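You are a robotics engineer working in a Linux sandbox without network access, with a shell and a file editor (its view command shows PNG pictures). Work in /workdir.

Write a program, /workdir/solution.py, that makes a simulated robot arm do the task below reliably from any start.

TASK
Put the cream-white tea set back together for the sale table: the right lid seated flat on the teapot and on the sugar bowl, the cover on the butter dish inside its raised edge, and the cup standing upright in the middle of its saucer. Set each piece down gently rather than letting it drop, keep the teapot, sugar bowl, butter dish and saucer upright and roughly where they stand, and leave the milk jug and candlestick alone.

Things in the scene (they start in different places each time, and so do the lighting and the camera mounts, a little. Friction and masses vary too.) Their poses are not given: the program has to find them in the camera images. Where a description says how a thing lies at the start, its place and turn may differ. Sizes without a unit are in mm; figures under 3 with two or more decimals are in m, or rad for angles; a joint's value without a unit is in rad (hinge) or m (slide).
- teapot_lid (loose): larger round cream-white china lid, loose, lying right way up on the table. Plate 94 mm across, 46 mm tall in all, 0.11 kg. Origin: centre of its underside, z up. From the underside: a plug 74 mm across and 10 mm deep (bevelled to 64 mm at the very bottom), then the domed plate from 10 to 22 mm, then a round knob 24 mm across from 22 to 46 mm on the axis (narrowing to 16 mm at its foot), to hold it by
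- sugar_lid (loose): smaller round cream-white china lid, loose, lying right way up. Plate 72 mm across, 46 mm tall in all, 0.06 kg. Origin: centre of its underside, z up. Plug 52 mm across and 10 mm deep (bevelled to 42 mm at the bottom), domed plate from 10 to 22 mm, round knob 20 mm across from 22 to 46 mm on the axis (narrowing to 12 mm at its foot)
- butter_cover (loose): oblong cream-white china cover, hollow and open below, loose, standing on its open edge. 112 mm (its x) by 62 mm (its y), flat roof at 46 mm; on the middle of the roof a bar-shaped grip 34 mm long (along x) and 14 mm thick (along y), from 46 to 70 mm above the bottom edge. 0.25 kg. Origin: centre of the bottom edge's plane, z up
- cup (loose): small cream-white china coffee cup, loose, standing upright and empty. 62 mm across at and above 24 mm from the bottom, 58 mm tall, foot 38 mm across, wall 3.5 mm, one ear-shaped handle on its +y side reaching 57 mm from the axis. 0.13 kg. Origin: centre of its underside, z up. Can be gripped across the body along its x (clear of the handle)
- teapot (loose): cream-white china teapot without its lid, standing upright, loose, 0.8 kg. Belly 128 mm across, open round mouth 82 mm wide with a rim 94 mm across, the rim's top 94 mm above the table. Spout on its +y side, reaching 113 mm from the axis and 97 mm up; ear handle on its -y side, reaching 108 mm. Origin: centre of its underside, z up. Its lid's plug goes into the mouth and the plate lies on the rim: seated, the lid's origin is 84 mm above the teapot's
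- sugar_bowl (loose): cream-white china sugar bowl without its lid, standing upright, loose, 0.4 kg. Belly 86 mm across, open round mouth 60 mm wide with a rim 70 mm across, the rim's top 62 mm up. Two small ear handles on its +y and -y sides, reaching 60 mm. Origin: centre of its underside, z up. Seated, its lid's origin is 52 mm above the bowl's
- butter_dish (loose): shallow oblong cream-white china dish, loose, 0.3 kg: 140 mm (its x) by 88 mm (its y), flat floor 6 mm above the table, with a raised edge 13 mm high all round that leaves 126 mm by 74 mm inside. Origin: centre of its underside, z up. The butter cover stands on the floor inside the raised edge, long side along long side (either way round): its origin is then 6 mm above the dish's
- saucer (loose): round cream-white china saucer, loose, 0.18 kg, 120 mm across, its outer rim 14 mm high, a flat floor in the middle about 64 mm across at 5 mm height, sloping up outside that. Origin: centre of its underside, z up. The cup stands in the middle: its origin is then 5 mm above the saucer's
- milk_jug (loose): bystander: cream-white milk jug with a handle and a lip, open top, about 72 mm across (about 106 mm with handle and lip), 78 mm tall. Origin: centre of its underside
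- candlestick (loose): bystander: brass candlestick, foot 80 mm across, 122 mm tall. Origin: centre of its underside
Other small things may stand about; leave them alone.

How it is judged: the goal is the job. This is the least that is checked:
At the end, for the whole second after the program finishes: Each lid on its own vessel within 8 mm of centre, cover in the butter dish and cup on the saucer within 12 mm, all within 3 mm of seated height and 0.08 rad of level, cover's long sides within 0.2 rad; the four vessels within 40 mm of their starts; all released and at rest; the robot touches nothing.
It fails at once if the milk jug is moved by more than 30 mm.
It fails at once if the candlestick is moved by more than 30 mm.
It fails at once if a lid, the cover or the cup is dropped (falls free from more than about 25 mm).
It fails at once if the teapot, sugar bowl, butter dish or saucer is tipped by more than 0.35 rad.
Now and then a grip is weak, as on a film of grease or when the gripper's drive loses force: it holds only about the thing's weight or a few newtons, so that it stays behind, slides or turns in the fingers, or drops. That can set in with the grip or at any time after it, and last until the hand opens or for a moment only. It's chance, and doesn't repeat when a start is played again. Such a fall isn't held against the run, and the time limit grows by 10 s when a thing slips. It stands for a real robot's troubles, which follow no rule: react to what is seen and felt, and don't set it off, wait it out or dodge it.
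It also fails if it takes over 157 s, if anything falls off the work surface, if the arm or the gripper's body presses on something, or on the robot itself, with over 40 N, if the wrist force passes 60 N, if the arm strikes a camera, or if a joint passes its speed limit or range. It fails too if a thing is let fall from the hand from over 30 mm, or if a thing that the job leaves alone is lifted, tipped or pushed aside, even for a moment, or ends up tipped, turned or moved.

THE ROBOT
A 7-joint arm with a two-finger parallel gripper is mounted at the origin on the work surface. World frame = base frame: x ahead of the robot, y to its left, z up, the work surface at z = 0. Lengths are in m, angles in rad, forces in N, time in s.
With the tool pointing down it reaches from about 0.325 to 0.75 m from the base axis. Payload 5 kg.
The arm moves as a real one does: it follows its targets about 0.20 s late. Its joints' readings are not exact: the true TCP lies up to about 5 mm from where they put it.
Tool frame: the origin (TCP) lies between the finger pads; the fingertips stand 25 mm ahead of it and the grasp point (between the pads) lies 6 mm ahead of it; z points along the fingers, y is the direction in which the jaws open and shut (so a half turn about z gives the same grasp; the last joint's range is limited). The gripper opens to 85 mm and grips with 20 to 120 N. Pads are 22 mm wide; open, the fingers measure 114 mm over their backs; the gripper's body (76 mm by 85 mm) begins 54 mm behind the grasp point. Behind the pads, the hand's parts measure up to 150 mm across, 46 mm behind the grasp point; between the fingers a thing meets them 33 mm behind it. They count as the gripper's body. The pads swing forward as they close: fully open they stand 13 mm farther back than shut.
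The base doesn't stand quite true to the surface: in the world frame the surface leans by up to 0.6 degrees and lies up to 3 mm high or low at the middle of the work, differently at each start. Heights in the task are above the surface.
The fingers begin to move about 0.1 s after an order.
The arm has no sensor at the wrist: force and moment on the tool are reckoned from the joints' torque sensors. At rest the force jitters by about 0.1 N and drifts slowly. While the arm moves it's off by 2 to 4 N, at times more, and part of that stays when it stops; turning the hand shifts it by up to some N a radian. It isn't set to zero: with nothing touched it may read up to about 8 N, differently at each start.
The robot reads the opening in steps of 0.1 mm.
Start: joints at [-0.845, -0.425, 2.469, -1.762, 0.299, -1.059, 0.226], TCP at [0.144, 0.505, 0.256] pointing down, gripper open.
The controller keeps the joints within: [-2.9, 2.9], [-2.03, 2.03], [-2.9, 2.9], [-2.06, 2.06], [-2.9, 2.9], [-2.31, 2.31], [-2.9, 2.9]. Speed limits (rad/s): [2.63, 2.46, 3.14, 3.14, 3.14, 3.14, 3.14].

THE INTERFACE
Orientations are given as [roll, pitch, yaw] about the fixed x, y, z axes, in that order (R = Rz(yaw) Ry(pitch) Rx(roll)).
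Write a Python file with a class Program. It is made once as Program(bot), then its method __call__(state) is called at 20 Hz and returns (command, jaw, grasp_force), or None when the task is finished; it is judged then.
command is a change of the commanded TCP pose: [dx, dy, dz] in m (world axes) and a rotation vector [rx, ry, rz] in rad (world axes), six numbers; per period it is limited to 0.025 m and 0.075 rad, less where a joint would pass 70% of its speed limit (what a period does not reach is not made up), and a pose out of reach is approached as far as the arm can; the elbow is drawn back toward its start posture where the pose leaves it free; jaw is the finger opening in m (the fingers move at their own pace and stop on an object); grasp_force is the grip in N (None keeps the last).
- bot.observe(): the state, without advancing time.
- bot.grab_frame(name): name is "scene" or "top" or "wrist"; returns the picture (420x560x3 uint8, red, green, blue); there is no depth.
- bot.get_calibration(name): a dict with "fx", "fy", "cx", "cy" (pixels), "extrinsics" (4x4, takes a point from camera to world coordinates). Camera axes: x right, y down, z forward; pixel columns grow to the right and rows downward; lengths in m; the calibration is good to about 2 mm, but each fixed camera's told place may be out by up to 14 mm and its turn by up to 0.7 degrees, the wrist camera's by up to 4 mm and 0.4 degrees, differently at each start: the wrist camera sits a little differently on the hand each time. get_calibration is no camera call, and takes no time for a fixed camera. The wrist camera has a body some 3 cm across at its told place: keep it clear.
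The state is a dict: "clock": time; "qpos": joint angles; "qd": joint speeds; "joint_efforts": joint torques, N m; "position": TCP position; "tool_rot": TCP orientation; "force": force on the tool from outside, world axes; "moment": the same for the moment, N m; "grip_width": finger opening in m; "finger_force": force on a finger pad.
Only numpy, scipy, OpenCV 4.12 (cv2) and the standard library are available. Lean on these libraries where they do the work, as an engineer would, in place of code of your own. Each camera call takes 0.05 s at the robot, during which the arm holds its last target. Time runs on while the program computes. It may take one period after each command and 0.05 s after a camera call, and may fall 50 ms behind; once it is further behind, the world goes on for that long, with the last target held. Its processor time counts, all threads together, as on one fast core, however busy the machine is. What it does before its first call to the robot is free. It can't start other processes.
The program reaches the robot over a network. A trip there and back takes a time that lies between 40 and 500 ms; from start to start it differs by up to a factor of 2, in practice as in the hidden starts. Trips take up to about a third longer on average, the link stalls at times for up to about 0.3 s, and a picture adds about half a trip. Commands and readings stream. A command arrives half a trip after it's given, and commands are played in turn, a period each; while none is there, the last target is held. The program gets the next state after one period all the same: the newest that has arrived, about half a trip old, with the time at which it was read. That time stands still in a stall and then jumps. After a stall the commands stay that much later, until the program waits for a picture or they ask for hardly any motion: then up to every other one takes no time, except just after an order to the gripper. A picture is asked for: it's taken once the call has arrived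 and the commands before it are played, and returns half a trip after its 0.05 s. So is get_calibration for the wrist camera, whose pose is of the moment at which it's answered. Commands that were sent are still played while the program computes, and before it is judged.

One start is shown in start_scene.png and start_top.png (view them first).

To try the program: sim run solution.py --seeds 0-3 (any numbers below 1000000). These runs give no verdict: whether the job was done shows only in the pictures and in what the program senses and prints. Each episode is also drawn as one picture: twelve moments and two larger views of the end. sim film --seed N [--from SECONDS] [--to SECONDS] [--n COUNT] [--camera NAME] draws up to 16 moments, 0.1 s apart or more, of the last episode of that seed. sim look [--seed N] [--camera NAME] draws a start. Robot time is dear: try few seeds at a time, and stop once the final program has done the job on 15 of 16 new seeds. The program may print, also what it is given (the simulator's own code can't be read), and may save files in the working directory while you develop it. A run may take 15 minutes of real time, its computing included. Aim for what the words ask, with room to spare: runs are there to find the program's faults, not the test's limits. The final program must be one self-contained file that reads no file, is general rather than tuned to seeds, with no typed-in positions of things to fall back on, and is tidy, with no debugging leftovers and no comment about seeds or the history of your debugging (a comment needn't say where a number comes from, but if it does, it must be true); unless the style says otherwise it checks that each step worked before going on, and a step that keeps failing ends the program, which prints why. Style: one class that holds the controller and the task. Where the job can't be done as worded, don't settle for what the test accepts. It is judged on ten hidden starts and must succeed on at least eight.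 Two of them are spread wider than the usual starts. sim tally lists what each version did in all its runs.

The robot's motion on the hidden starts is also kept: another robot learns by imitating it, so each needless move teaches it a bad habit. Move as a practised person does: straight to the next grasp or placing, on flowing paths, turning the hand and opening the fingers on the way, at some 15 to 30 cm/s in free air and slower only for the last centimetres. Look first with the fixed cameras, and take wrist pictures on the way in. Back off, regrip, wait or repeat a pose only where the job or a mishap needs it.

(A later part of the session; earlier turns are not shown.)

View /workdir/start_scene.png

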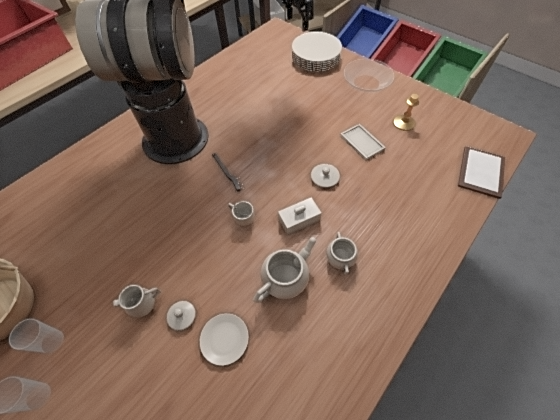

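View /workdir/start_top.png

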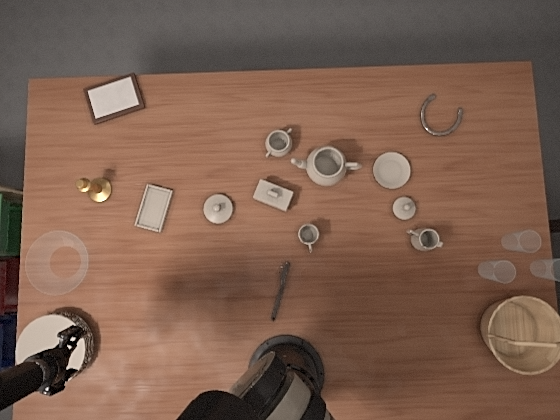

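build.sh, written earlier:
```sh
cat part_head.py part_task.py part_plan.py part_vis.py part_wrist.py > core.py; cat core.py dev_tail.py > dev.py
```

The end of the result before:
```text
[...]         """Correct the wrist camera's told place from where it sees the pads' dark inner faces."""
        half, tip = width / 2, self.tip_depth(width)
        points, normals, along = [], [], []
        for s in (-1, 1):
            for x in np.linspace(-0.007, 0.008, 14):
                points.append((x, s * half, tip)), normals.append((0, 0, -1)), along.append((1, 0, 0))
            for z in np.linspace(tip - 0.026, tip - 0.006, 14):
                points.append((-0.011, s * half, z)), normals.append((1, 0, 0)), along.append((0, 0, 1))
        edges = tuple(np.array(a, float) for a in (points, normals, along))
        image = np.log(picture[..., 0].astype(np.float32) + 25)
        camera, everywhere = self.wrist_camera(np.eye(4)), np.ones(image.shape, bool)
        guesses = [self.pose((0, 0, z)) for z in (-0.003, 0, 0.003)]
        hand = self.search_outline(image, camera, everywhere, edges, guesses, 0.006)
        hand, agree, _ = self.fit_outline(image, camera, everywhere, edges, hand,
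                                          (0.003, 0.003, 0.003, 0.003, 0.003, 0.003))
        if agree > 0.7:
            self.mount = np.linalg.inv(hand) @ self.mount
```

```bash
cd /workdir && cat pk.py lg.py show.py; sh build.sh && time sim run dev.py --seeds 3-3; sim run dev.py --seeds 5-6
```

```text
import rd,sys,numpy as np
for tag in sys.argv[1:]:
    d=rd.load(tag);F=np.array([l[0]['force'] for l in d['log']]);t=np.array([l[0]['clock'] for l in d['log']]);m=np.linalg.norm(F-np.median(F,0),axis=1);o=[]
    while m.max()>11:
        i=m.argmax();o.append((t[i],m[i],'close' if d['log'][i][3]==0 else 'open'));m[abs(t-t[i])<1]=0
    print(tag,' '.join('%.1fs:%.0f%s'%x for x in sorted(o)))
import pickle,sys,numpy as np
from scipy.spatial.transform import Rotation as R
np.set_printoptions(precision=2,suppress=True,linewidth=220)
d=__import__('rd').load(sys.argv[1]);a,b=float(sys.argv[2]),float(sys.argv[3]);k=int(sys.argv[4]) if len(sys.argv)>4 else 1
for s,w,t,j in d['log'][::k]:
    if a<=s['clock']<=b:
        e=s['tool_rot'].copy();e[0]=(e[0])%(2*np.pi)-np.pi
        print('%.2f'%s['clock'],(w[:3]*1e3).round(1),w[3:],(s['position']*1e3).round(1),e,'q',s['qpos'],'F',s['force'].round(1),'w %.1f %.0f'%(s['grip_width']*1e3,s['finger_force']),'tr',(t[:3]*1e3).round(1))
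import pickle,sys,cv2,numpy as np
d=__import__('rd').load(sys.argv[1]);o=[]
for p in d['pics'][3:]:
    im=p['im'][...,::-1].copy()
    for (px,m,*r),c in zip(p.get('fits',[]),[(0,255,0),(255,0,255),(255,255,0)]*9):
        for u,v in zip(px,m):
            i=np.clip(u.round().astype(int),0,(559,419))
            cv2.circle(im,tuple((u*16).astype(int)),20,c if v else (0,0,255),-1,shift=4)
    cv2.putText(im,'%.1f'%p['st']['clock'],(5,25),0,.8,(255,255,255),2);o.append(cv2.resize(im,(480,360),interpolation=cv2.INTER_AREA))
if len(sys.argv)>2:o=o[int(sys.argv[2]):int(sys.argv[3])]
o+=[o[0]*0]*(-len(o)%3)
cv2.imwrite('m.png',np.vstack([np.hstack(o[i:i+3]) for i in range(0,len(o),3)]))
seed 3: ran (40.93 s, 0.38 s of it while the program computed)
  peaks (forces smoothed over 0.04 s; joint_speed as a share of its limit): {'wrist_N': 23.42, 'joint_speed': 0.51}
  printed:
    tag 78154
      0.6 cost 1.050
      0.6 grasp sugar_lid False 0.200 0.293 0.293
      3.5 locate sugar_lid [-6.472  1.277 -5.482] -5.482 0.000 1.000 1.000
      5.0 closed sugar_lid 0.019 23.772
      7.1 held sugar_lid [-0.09  -0.083 -0.558] [0.001 0.007 0.   ] 0.656 0.667
      7.1 held2 sugar_lid [ 3.493 -0.116 -0.383] [0.001 0.175 0.   ] 0.769
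      7.1 locate sugar_bowl [-1.093 -0.48   2.362] -2.853 0.000 0.949 0.615
      8.6 touch [-1.176 -6.095  2.48 ] 5.157
      9.2 seat sugar_lid [-2.08  -5.742  2.576] 0.017 0.307 0.781
     11.5 search sugar_lid [539.813 410.725   0.444] 0.002 0.292 1.000
     11.5 search sugar_lid [534.451 401.709  46.06 ] 0.013 0.938 1.000
     11.5 cost 2.238
     11.5 grasp butter_cover False -0.250 -0.573 -1.903
     13.3 locate butter_cover [-0.02  -3.579 -0.7  ] -4.609 -0.034 1.000 0.841
     14.8 closed butter_cover 0.013 27.007
     18.4 held butter_cover [-0.358  0.003  0.65 ] [-0.     0.001  0.001] 0.756 0.511
     18.4 held2 butter_cover [ 2.795 -0.243  2.137] [ 0.002  0.087 -0.003] 0.636
     18.4 locate butter_dish [ 0.413 11.034 -2.134] -6.378 -0.010 0.905 0.477
     20.8 touch [ 0.093 -0.369  0.21 ] -1.243
     21.2 seat butter_cover [-0.282 -0.614  0.227] 0.002 0.868 0.432
     21.2 cost 1.107
     21.2 grasp cup False 0.150 -0.514 -0.514
     23.6 locate cup [ 0.139 -0.851 -1.42 ] -7.117 -0.000 0.885 1.000
     23.6 handle 1.8 0.000
     25.0 closed cup 0.062 20.170
     27.9 held cup [ 0.303  0.015 -0.886] [ 0.    -0.003 -0.   ] 0.824 0.354
     27.9 locate saucer [-2.383  1.264  2.321] -2.632 0.000 1.000 0.656
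     30.1 touch [-0.199 -0.269  0.1  ] -1.279
     30.6 seat cup [ 0.31  -0.417  0.097] 0.001 0.703 0.667
     30.6 cost 0.000
     30.6 grasp teapot_lid False -0.000 -0.514 -0.514
     32.4 locate teapot_lid [ 0.069  2.84  -0.331] -5.085 0.000 1.000 0.896
     33.9 closed teapot_lid 0.023 22.615
     35.7 held teapot_lid [ 0.228 -0.457 -0.039] [ 0.003 -0.007  0.   ] 0.776 0.698
     35.7 held2 teapot_lid [ 0.228 -0.457 -0.039] [ 0.003 -0.007  0.   ] 0.776
     35.7 locate teapot [-0.49  -1.036  2.49 ] -1.909 0.000 0.661 0.646
     38.1 touch [-0.141 -0.297 -1.076] -2.588
     38.6 seat teapot_lid [-0.361 -0.449 -0.85 ] 0.002 0.779 0.708
    The tea set is together.
    trim [-0.    -0.001 -0.    -0.    -0.    -0.   ]
seed 3 drawn, picture: /workdir/pics/film_27_3.png
1 run
seed 5: ran (46.11 s, 0.24 s of it while the program computed)
  peaks (forces smoothed over 0.04 s; joint_speed as a share of its limit): {'wrist_N': 32.21, 'joint_speed': 0.35}
  printed:
    tag 55761
      1.1 cost 0.352
      1.1 grasp sugar_lid False -0.000 0.693 0.693
      3.6 locate sugar_lid [-10.      4.835   2.636] 2.636 0.000 1.000 0.990
      5.2 closed sugar_lid 0.019 23.149
      7.7 held sugar_lid [ 0.485 -0.109  2.8  ] [ 0.001  0.009 -0.   ] 0.900 0.625
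      7.7 locate sugar_bowl [ 5.763 -0.052 -4.901] -2.526 0.000 0.969 0.677
      9.3 touch [0.394 0.236 5.075] 2.264
    9.3 s, sugar_lid: it touched 5 mm too high.
     10.9 held sugar_lid [ 0.158 -0.063  0.166] [ 0.    -0.001 -0.   ] 0.733 0.625
     10.9 held2 sugar_lid [-1.535 -0.332  3.529] [ 0.002 -0.084 -0.   ] 0.780
     10.9 locate sugar_bowl [-0.316 -3.496 -1.106] -3.631 0.000 0.877 0.594
     13.2 touch [ 0.137  0.006 -0.035] -1.928
     13.8 seat sugar_lid [ 0.296 -0.209 -0.104] 0.001 0.606 0.688
     13.8 cost 0.240
     13.8 grasp teapot_lid False 0.050 0.693 0.893
     16.2 pic 0.400 46.706
     16.4 locate teapot_lid [ 4.962 -6.887 -3.374] -4.540 0.000 1.000 0.833
     18.0 closed teapot_lid 0.023 22.696
     19.9 held teapot_lid [ 0.394 -0.309  0.073] [ 0.002 -0.001  0.   ] 0.810 0.604
     19.9 locate teapot [-0.017 -0.651 -1.853] -5.307 -0.000 0.927 0.573
     22.4 touch [ 0.085 -0.047  0.365] -1.481
     23.0 seat teapot_lid [-0.171  0.077  0.325] 0.000 0.340 0.521
     25.1 search teapot_lid [ 579.731 -306.946   -1.687] 0.003 0.156 1.000
     25.1 search teapot_lid [ 591.762 -319.004   75.128] 0.015 0.906 1.000
     25.1 cost 1.789
     25.1 grasp butter_cover False 0.150 -0.393 0.998
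     27.7 locate butter_cover [-0.246  1.128  2.242] -1.480 0.026 1.000 0.852
     29.2 closed butter_cover 0.013 28.293
     32.3 held butter_cover [-1.069  0.025  5.234] [ 0.    -0.013  0.001] 1.000 0.523
     32.3 locate butter_dish [-6.244  5.174  4.406] 2.522 0.019 0.721 0.326
     33.9 touch [0.163 0.359 2.974] 0.860
     34.7 pic 0.383 1.975
     34.7 seat butter_cover [0.008 1.209 2.957] 0.001 0.738 0.477
     34.7 cost 0.410
     34.7 grasp cup False 0.100 0.818 0.818
     36.4 locate cup [  4.929 -11.885  -2.854] -2.200 -0.000 0.958 1.000
     36.4 handle 1.8 -0.087
     38.0 closed cup 0.061 20.397
     40.2 held cup [ 0.676  0.077 -0.34 ] [ 0. -0.  0.] 1.000 0.292
     40.2 locate saucer [-1.499 -6.507  2.862] 3.402 -0.000 1.000 0.729
     43.1 touch [ 0.088  0.037 -3.143] -4.974
     43.7 seat cup [ 0.061 -0.05  -3.111] 0.001 0.750 0.583
    The tea set is together.
    trim [0. 0. 0. 0. 0. 0.]
seed 6: ran (41.8 s, 0.32 s of it while the program computed)
  peaks (forces smoothed over 0.04 s; joint_speed as a share of its limit): {'wrist_N': 26.46, 'joint_speed': 0.29}
  printed:
    tag 76548
      0.6 cost 0.450
      0.6 grasp sugar_lid False -0.000 0.493 0.293
      3.5 pic 0.367 53.686
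      3.7 locate sugar_lid [-0.887 -5.834  1.109] 1.109 -0.000 1.000 0.938
      5.1 closed sugar_lid 0.019 23.166
      7.7 held sugar_lid [-1.049  0.092  1.313] [-0.     0.007  0.   ] 0.627 0.615
      7.7 held2 sugar_lid [-1.909 -0.236  2.332] [0.001 0.012 0.   ] 0.881
      7.7 locate sugar_bowl [-2.502  3.646 -1.697] -0.700 0.000 0.855 0.573
     10.5 touch [ 0.043 -0.034 -2.386] -4.105
     11.1 seat sugar_lid [ 0.619 -0.027 -2.52 ] 0.002 0.908 0.677
     11.1 cost 6.931
     11.1 grasp butter_cover False -0.200 -0.573 -1.451
     13.7 pic 0.317 39.393
     13.8 locate butter_cover [ 0.14  10.351 -1.071] -1.369 -0.009 1.000 0.500
     15.4 closed butter_cover 0.014 25.693
     17.5 pic 0.425 35.941
     17.6 held butter_cover [ 0.435  0.12  -0.741] [-0.    -0.001 -0.001] 0.844 0.511
     17.6 locate butter_dish [-1.66  -1.501 -0.974] -1.937 -0.038 0.885 0.462
     20.4 touch [ 0.47  -0.126  0.812] -1.289
     21.1 pic 0.317 1.334
     21.1 seat butter_cover [ 0.661 -1.439  0.777] 0.001 1.000 0.455
     21.1 cost 0.933
     21.1 grasp cup False -0.000 -2.290 -2.290
     23.2 locate cup [ 2.156 -1.339  0.578] -0.450 0.000 0.938 1.000
     23.2 handle 1.8 -0.000
     24.6 closed cup 0.061 21.375
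     27.1 held cup [-0.901  0.023 -1.004] [0.    0.004 0.   ] 0.781 0.333
     27.1 held2 cup [16.922  0.036 16.257] [0.    0.355 0.   ] 0.274
     27.1 locate saucer [ 3.835 -1.327 -0.018] 0.079 -0.000 1.000 0.573
     29.4 touch [0.041 0.043 0.041] -1.547
     29.9 seat cup [0.569 0.613 0.074] 0.001 0.683 0.656
     29.9 cost 0.843
     29.9 grasp teapot_lid False -0.000 -2.290 -1.890
     31.8 locate teapot_lid [ 0.958  1.404 -0.279] -0.687 -0.000 1.000 1.000
     33.1 closed teapot_lid 0.023 23.177
     36.0 held teapot_lid [ 1.282  0.341 -0.573] [-0.003  0.012  0.   ] 0.806 0.698
     36.0 locate teapot [ 4.317 -1.515  3.404] 3.747 -0.000 0.686 0.531
     39.0 touch [ 0.077  0.086 -3.123] -4.855
     39.5 seat teapot_lid [-0.639  0.113 -3.191] 0.001 0.629 0.729
    The tea set is together.
    trim [0. 0. 0. 0. 0. 0.]
seed 5 drawn, picture: /workdir/pics/film_29_5.png
seed 6 drawn, picture: /workdir/pics/film_29_6.png
2 run

real	1m20.972s
user	0m0.020s
sys	0m0.012s
```

```bash
cd /workdir && cat rd.py; python3 show.py 78154 0 6; cp m.png m0.png; python3 show.py 55761 0 9; cp m.png m1.png; python3 lg.py 78154 6.5 9.6; python3 pk.py 78154 55761 76548
```

View /workdir/m0.png

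View /workdir/m1.png

```text
import pickle
def load(tag):
    d=dict(log=[],pics=[],cal={});f=open('data/run_%s.pkl'%tag,'rb')
    while True:
        try:k,v=pickle.load(f)
        except Exception:return d
        if k=='log':d['log'].append(v)
        elif k=='pic':v['k']=len(d['log']);d['pics'].append(v)
        elif k=='fit':d['pics'][-1].setdefault('fits',[]).append(v)
        else:d['cal'][v[0]]=v[1]
6.55 [523.6 374.7 164.2] [0.   0.2  0.29] [482.9 305.5 164.1] [0.   0.19 0.3 ] q [-1.87 -0.86  2.56 -1.38  0.56 -1.24  0.28] F [ 1.1 -0.8 -0.2] w 18.8 23 tr [0. 0. 0.]
6.58 [527.8 382.  163.2] [0.   0.2  0.29] [487.5 313.4 164.9] [0.   0.19 0.3 ] q [-1.88 -0.87  2.57 -1.34  0.56 -1.26  0.29] F [ 1.5 -0.2  0.1] w 18.8 23 tr [0. 0. 0.]
6.63 [531.  387.6 161.7] [0.   0.2  0.29] [494.2 325.2 166. ] [0.   0.19 0.3 ] q [-1.89 -0.9   2.58 -1.28  0.56 -1.28  0.31] F [ 2.2  0.3 -0.1] w 18.8 23 tr [0. 0. 0.]
6.69 [533.2 391.5 160.2] [0.   0.2  0.29] [501.7 338.4 167. ] [0.   0.19 0.3 ] q [-1.91 -0.92  2.58 -1.22  0.56 -1.31  0.33] F [ 0.9 -0.8  0.2] w 18.8 23 tr [0. 0. 0.]
6.74 [534.5 393.7 159. ] [0.   0.2  0.29] [507.9 349.1 167.5] [0.   0.19 0.3 ] q [-1.92 -0.95  2.59 -1.16  0.56 -1.34  0.35] F [ 1.1 -1.2 -0.1] w 18.8 23 tr [0. 0. 0.]
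6.79 [535.1 394.7 158.4] [0.   0.2  0.29] [513.7 359.  167.4] [0.   0.19 0.3 ] q [-1.93 -0.97  2.6  -1.1   0.56 -1.36  0.37] F [ 1.1 -0.6 -0.8] w 18.8 23 tr [0. 0. 0.]
6.84 [535.3 395.  158.2] [0.   0.2  0.29] [518.9 367.7 166.7] [0.   0.19 0.3 ] q [-1.94 -0.99  2.6  -1.05  0.56 -1.39  0.39] F [ 0.2 -0.5 -1.1] w 18.8 23 tr [0. 0. 0.]
6.89 [535.3 395.1 158.2] [0.   0.2  0.29] [523.3 375.1 165.3] [0.   0.19 0.29] q [-1.95 -1.01  2.61 -1.01  0.56 -1.41  0.4 ] F [ 1.8 -0.1 -1. ] w 18.8 23 tr [0. 0. 0.]
6.95 [535.3 395.1 158.1] [0.   0.2  0.29] [527.5 381.7 163. ] [0.   0.2  0.29] q [-1.96 -1.04  2.62 -0.96  0.56 -1.42  0.42] F [ 1.2 -1.1 -0.7] w 18.8 23 tr [0. 0. 0.]
7.18 [535.4 395.4 158. ] [0.   0.2  0.29] [533.9 392.9 158. ] [-0.    0.2   0.29] q [-1.98 -1.07  2.63 -0.89  0.55 -1.45  0.44] F [ 1.8 -2.1 -0.6] w 18.8 23 tr [0. 0. 0.]
7.23 [535.8 396.  157.5] [0.   0.2  0.29] [534.2 394.2 159. ] [0.   0.2  0.29] q [-1.98 -1.07  2.64 -0.88  0.55 -1.46  0.45] F [ 2.8 -2.3 -1. ] w 18.8 23 tr [0. 0. 0.]
7.28 [536.6 397.2 156.6] [0.   0.2  0.29] [534.5 395.2 160.2] [0.   0.2  0.29] q [-1.98 -1.07  2.64 -0.88  0.55 -1.46  0.45] F [ 2.1 -2.4 -0.8] w 18.8 23 tr [0. 0. 0.]
7.32 [537.5 398.7 155.2] [0.   0.21 0.29] [534.8 395.7 160.8] [0.   0.2  0.29] q [-1.98 -1.07  2.64 -0.88  0.55 -1.46  0.45] F [ 1.5 -1.9 -1.4] w 18.8 23 tr [0. 0. 0.]
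7.32 [538.7 400.4 153.4] [0.   0.22 0.29] [534.8 395.7 160.8] [0.   0.2  0.29] q [-1.98 -1.07  2.64 -0.88  0.55 -1.46  0.45] F [ 1.5 -1.9 -1.4] w 18.8 23 tr [0. 0. 0.]
7.43 [539.8 401.9 151.3] [0.   0.23 0.29] [535.3 396.6 161.5] [0.   0.19 0.29] q [-1.99 -1.07  2.64 -0.87  0.55 -1.46  0.45] F [ 1.3 -2.1 -1.3] w 18.8 23 tr [0. 0. 0.]
7.48 [540.8 403.1 149.2] [0.   0.24 0.29] [535.5 396.9 161.2] [0.   0.2  0.29] q [-1.99 -1.07  2.64 -0.87  0.55 -1.46  0.45] F [ 1.1 -2.2 -1.5] w 18.8 23 tr [0. 0. 0.]
7.54 [541.7 404.1 147.3] [0.   0.25 0.29] [535.6 397.1 160.5] [0.   0.2  0.29] q [-1.99 -1.07  2.65 -0.87  0.54 -1.46  0.45] F [ 1.6 -2.  -1.1] w 18.8 23 tr [0. 0. 0.]
7.58 [542.4 404.9 145.6] [0.   0.27 0.29] [535.8 397.3 159.9] [0.   0.2  0.29] q [-1.99 -1.08  2.65 -0.86  0.54 -1.46  0.46] F [ 1.8 -2.8 -0.9] w 18.8 23 tr [0. 0. 0.]
7.63 [542.9 405.4 144.2] [0.   0.28 0.29] [536.1 398.2 159.5] [0.   0.2  0.29] q [-1.99 -1.08  2.65 -0.85  0.54 -1.47  0.46] F [ 1.7 -2.5 -0.8] w 18.8 23 tr [0. 0. 0.]
7.67 [543.4 405.8 142.9] [0.   0.29 0.29] [536.6 399.5 159.3] [0.   0.2  0.29] q [-2.   -1.09  2.65 -0.84  0.54 -1.47  0.46] F [ 2.2 -1.8  0.3] w 18.8 23 tr [0. 0. 0.]
7.73 [543.7 406.2 141.7] [0.   0.3  0.29] [537.6 401.6 158.7] [0.   0.21 0.3 ] q [-2.   -1.1   2.66 -0.81  0.54 -1.49  0.47] F [ 1.9 -2.  -0. ] w 18.8 23 tr [-0. -0. -0.]
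7.78 [544.1 406.5 140.5] [0.   0.3  0.29] [538.5 403.  157.9] [0.   0.21 0.3 ] q [-2.01 -1.11  2.66 -0.79  0.54 -1.51  0.47] F [ 1.4 -1.3 -0.8] w 18.8 23 tr [-0.  -0.1 -0.1]
7.83 [544.5 406.8 139.2] [0.   0.31 0.29] [539.6 404.7 155.9] [0.   0.22 0.3 ] q [-2.02 -1.13  2.67 -0.75  0.55 -1.53  0.48] F [ 2.3 -0.9 -0.3] w 18.8 23 tr [-0.  -0.1 -0.1]
7.88 [544.9 407.2 137.6] [0.   0.32 0.29] [540.7 405.5 153.3] [0.   0.24 0.3 ] q [-2.04 -1.15  2.68 -0.71  0.55 -1.55  0.49] F [ 2.3 -0.7 -0.2] w 18.8 23 tr [-0.  -0.1 -0.1]
7.93 [545.4 407.6 135.4] [0.   0.34 0.29] [541.7 405.5 150.1] [0.   0.25 0.3 ] q [-2.05 -1.17  2.68 -0.67  0.55 -1.58  0.5 ] F [ 2.3 -0.6  0.6] w 18.8 23 tr [-0.  -0.1 -0.1]
7.98 [546.  408.  132.8] [0.   0.35 0.29] [542.6 405.3 146.9] [0.   0.26 0.29] q [-2.06 -1.19  2.69 -0.64  0.55 -1.6   0.51] F [ 1.9 -0.2 -0.4] w 18.8 23 tr [-0.  -0.1 -0.1]
8.03 [546.4 408.3 129.9] [0.   0.36 0.29] [543.2 404.9 143.9] [-0.    0.27  0.29] q [-2.07 -1.21  2.7  -0.6   0.56 -1.62  0.52] F [ 2.1 -0.8  0.5] w 18.8 23 tr [-0.  -0.1 -0.1]
8.08 [546.8 408.6 126.5] [0.   0.37 0.29] [543.8 404.9 141.7] [-0.    0.28  0.29] q [-2.09 -1.22  2.7  -0.57  0.56 -1.64  0.52] F [ 1.7 -1.   0.2] w 18.8 23 tr [-0.  -0.1 -0.1]
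8.13 [546.9 408.7 122.3] [0.   0.37 0.29] [544.2 405.2 140.2] [-0.    0.29  0.29] q [-2.1  -1.24  2.71 -0.53  0.56 -1.67  0.53] F [ 1.1 -1.9 -0.3] w 18.8 23 tr [-0.  -0.1 -0.1]
8.18 [547.  408.8 118.4] [0.   0.37 0.29] [544.5 406.1 139.8] [-0.    0.3   0.29] q [-2.11 -1.26  2.71 -0.5   0.56 -1.69  0.54] F [ 1.6 -2.  -1. ] w 18.8 23 tr [-0.  -0.1 -0.1]
8.24 [547.  408.9 115.2] [0.   0.37 0.29] [545.  408.  140.2] [-0.    0.31  0.29] q [-2.12 -1.28  2.72 -0.44  0.57 -1.72  0.56] F [ 1.6 -1.9 -1.4] w 18.8 23 tr [-0.  -0.1 -0.1]
8.28 [547.  408.9 112.7] [0.   0.37 0.29] [545.4 409.3 140.7] [0.   0.32 0.29] q [-2.13 -1.29  2.73 -0.4   0.57 -1.74  0.57] F [ 1.7 -1.4 -1. ] w 18.8 23 tr [-0.  -0.1 -0.1]
8.33 [547.  408.9 110.9] [0.   0.37 0.29] [546.3 411.6 141.1] [0.   0.33 0.3 ] q [-2.14 -1.32  2.74 -0.33  0.57 -1.79  0.59] F [ 1.9 -2.3 -0.7] w 18.8 23 tr [-0.  -0.2 -0.2]
8.38 [547.  408.9 109.5] [0.   0.37 0.29] [547.2 413.2 140. ] [0.   0.34 0.3 ] q [-2.16 -1.36  2.76 -0.25  0.57 -1.83  0.62] F [ 2.4 -1.7  0.9] w 18.8 23 tr [-0.1 -0.5 -0.4]
8.43 [547.  408.9 108.5] [0.   0.37 0.29] [547.6 413.5 135.4] [0.01 0.35 0.3 ] q [-2.18 -1.39  2.77 -0.17  0.57 -1.87  0.64] F [ 1.7 -0.1  1.9] w 18.8 23 tr [-0.2 -0.6 -0.4]
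8.47 [547.  408.9 107.8] [0.   0.37 0.29] [547.9 411.8 128.2] [0.01 0.36 0.3 ] q [-2.19 -1.42  2.78 -0.13  0.57 -1.89  0.65] F [1.3 0.5 0.5] w 18.8 23 tr [-0.2 -0.6 -0.4]
8.53 [547.  408.9 107.2] [0.   0.37 0.29] [547.5 407.5 116.4] [-0.    0.37  0.29] q [-2.2  -1.45  2.79 -0.09  0.58 -1.9   0.66] F [ 2.1 -0.7 -2.1] w 18.8 23 tr [-0.2 -0.6 -0.4]
8.58 [547.  408.9 106.7] [0.   0.37 0.29] [546.7 404.3 108.2] [-0.01  0.38  0.29] q [-2.21 -1.47  2.78 -0.08  0.58 -1.91  0.66] F [ 3.4 -0.2 -3. ] w 18.8 23 tr [-0.2 -0.5 -0.4]
8.63 [547.  408.9 105. ] [0.   0.37 0.29] [545.9 402.9 104. ] [-0.01  0.39  0.28] q [-2.21 -1.48  2.78 -0.07  0.59 -1.91  0.66] F [ 1.7 -0.   4. ] w 18.8 24 tr [-0.2 -0.5 -0.4]
8.68 [547.  408.9 105. ] [0.   0.37 0.29] [546.1 403.1 103.8] [-0.01  0.39  0.28] q [-2.21 -1.48  2.77 -0.08  0.6  -1.91  0.66] F [ 2.3 -1.3  3.3] w 18.8 24 tr [-0.2 -0.5 -0.4]
8.74 [547.  408.9 105. ] [0.   0.37 0.29] [547.  405.3 106.6] [-0.01  0.38  0.29] q [-2.2  -1.47  2.76 -0.08  0.6  -1.9   0.66] F [ 1.2  0.7 -2. ] w 18.8 24 tr [-0.2 -0.5 -0.4]
8.78 [547.  408.9 105. ] [0.   0.37 0.29] [547.4 407.4 109.8] [-0.    0.37  0.29] q [-2.2  -1.47  2.76 -0.09  0.61 -1.89  0.65] F [ 1.7 -0.2 -1.8] w 18.8 24 tr [-0.2 -0.5 -0.4]
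8.83 [547.  408.9 105. ] [0.   0.37 0.29] [547.9 409.8 113.7] [0.   0.37 0.29] q [-2.2  -1.46  2.75 -0.1   0.61 -1.89  0.65] F [ 2.  -0.2 -1.2] w 18.8 24 tr [-0.2 -0.5 -0.4]
8.88 [547.  408.9 105. ] [0.   0.37 0.29] [548.1 411.7 116.2] [0.01 0.36 0.3 ] q [-2.2  -1.45  2.75 -0.1   0.61 -1.89  0.65] F [ 1.8 -0.4 -0.9] w 18.8 24 tr [-0.2 -0.5 -0.4]
8.93 [547.  408.9 105.1] [0.   0.37 0.29] [548.2 412.6 116.6] [0.01 0.36 0.3 ] q [-2.2  -1.45  2.75 -0.1   0.61 -1.88  0.65] F [ 1.8 -0.  -0. ] w 22.3 0 tr [-0.2 -0.5 -0.4]
9.24 [547.  408.9 105.4] [0.   0.37 0.29] [546.  408.6 103.3] [-0.    0.37  0.29] q [-2.2  -1.47  2.75 -0.11  0.61 -1.87  0.64] F [ 1.1 -0.5  0.7] w 44.8 0 tr [-0.2 -0.5 -0.4]
9.30 [547.  408.9 106.5] [0.   0.37 0.29] [546.  408.6 103.1] [-0.    0.37  0.29] q [-2.2  -1.47  2.75 -0.12  0.61 -1.87  0.64] F [ 1.  -0.4  1. ] w 44.8 0 tr [-0.2 -0.5 -0.4]
9.34 [547.  408.9 108.7] [0.   0.37 0.29] [546.  408.7 103.3] [-0.    0.37  0.29] q [-2.2  -1.47  2.75 -0.12  0.61 -1.87  0.64] F [ 0.7 -0.5  0.5] w 44.8 0 tr [-0.2 -0.5 -0.4]
9.38 [547.  408.9 112.4] [0.   0.37 0.29] [546.2 408.8 103.7] [-0.    0.37  0.29] q [-2.2  -1.47  2.75 -0.12  0.61 -1.87  0.64] F [ 0.8 -0.5  0.2] w 44.8 0 tr [-0.2 -0.5 -0.4]
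9.44 [547.  408.9 117.8] [0.   0.37 0.29] [546.4 408.9 104.4] [0.   0.37 0.29] q [-2.2  -1.47  2.75 -0.12  0.61 -1.87  0.64] F [ 0.8 -0.5  0. ] w 44.8 0 tr [-0.2 -0.5 -0.4]
9.49 [547.  408.9 125. ] [0.   0.37 0.29] [546.6 409.  104.9] [0.   0.37 0.29] q [-2.2  -1.46  2.75 -0.11  0.61 -1.87  0.64] F [ 0.9 -0.8  0.1] w 44.8 0 tr [-0.2 -0.5 -0.4]
9.54 [546.7 408.7 133.5] [0.   0.37 0.29] [546.8 409.  105.7] [0.   0.37 0.29] q [-2.2  -1.46  2.75 -0.11  0.61 -1.87  0.64] F [ 1.4 -0.6  0.2] w 44.8 0 tr [-0.2 -0.5 -0.4]
9.59 [546.2 408.3 142.7] [0.   0.36 0.29] [546.7 408.9 107.2] [0.   0.37 0.29] q [-2.2  -1.46  2.75 -0.11  0.61 -1.88  0.65] F [ 1.  -0.5 -0.6] w 44.8 0 tr [-0.2 -0.5 -0.4]
78154 5.0s:20close 14.8s:19close 25.0s:25close 30.3s:22open 33.9s:18close 38.3s:27open
55761 5.2s:12close 13.4s:24open 18.0s:25close 22.6s:29open 29.2s:21close 34.2s:26open 38.0s:32close 43.4s:35open
76548 10.7s:29open 20.6s:23open 24.6s:20close 29.6s:16open 33.2s:17close 39.2s:19open
```

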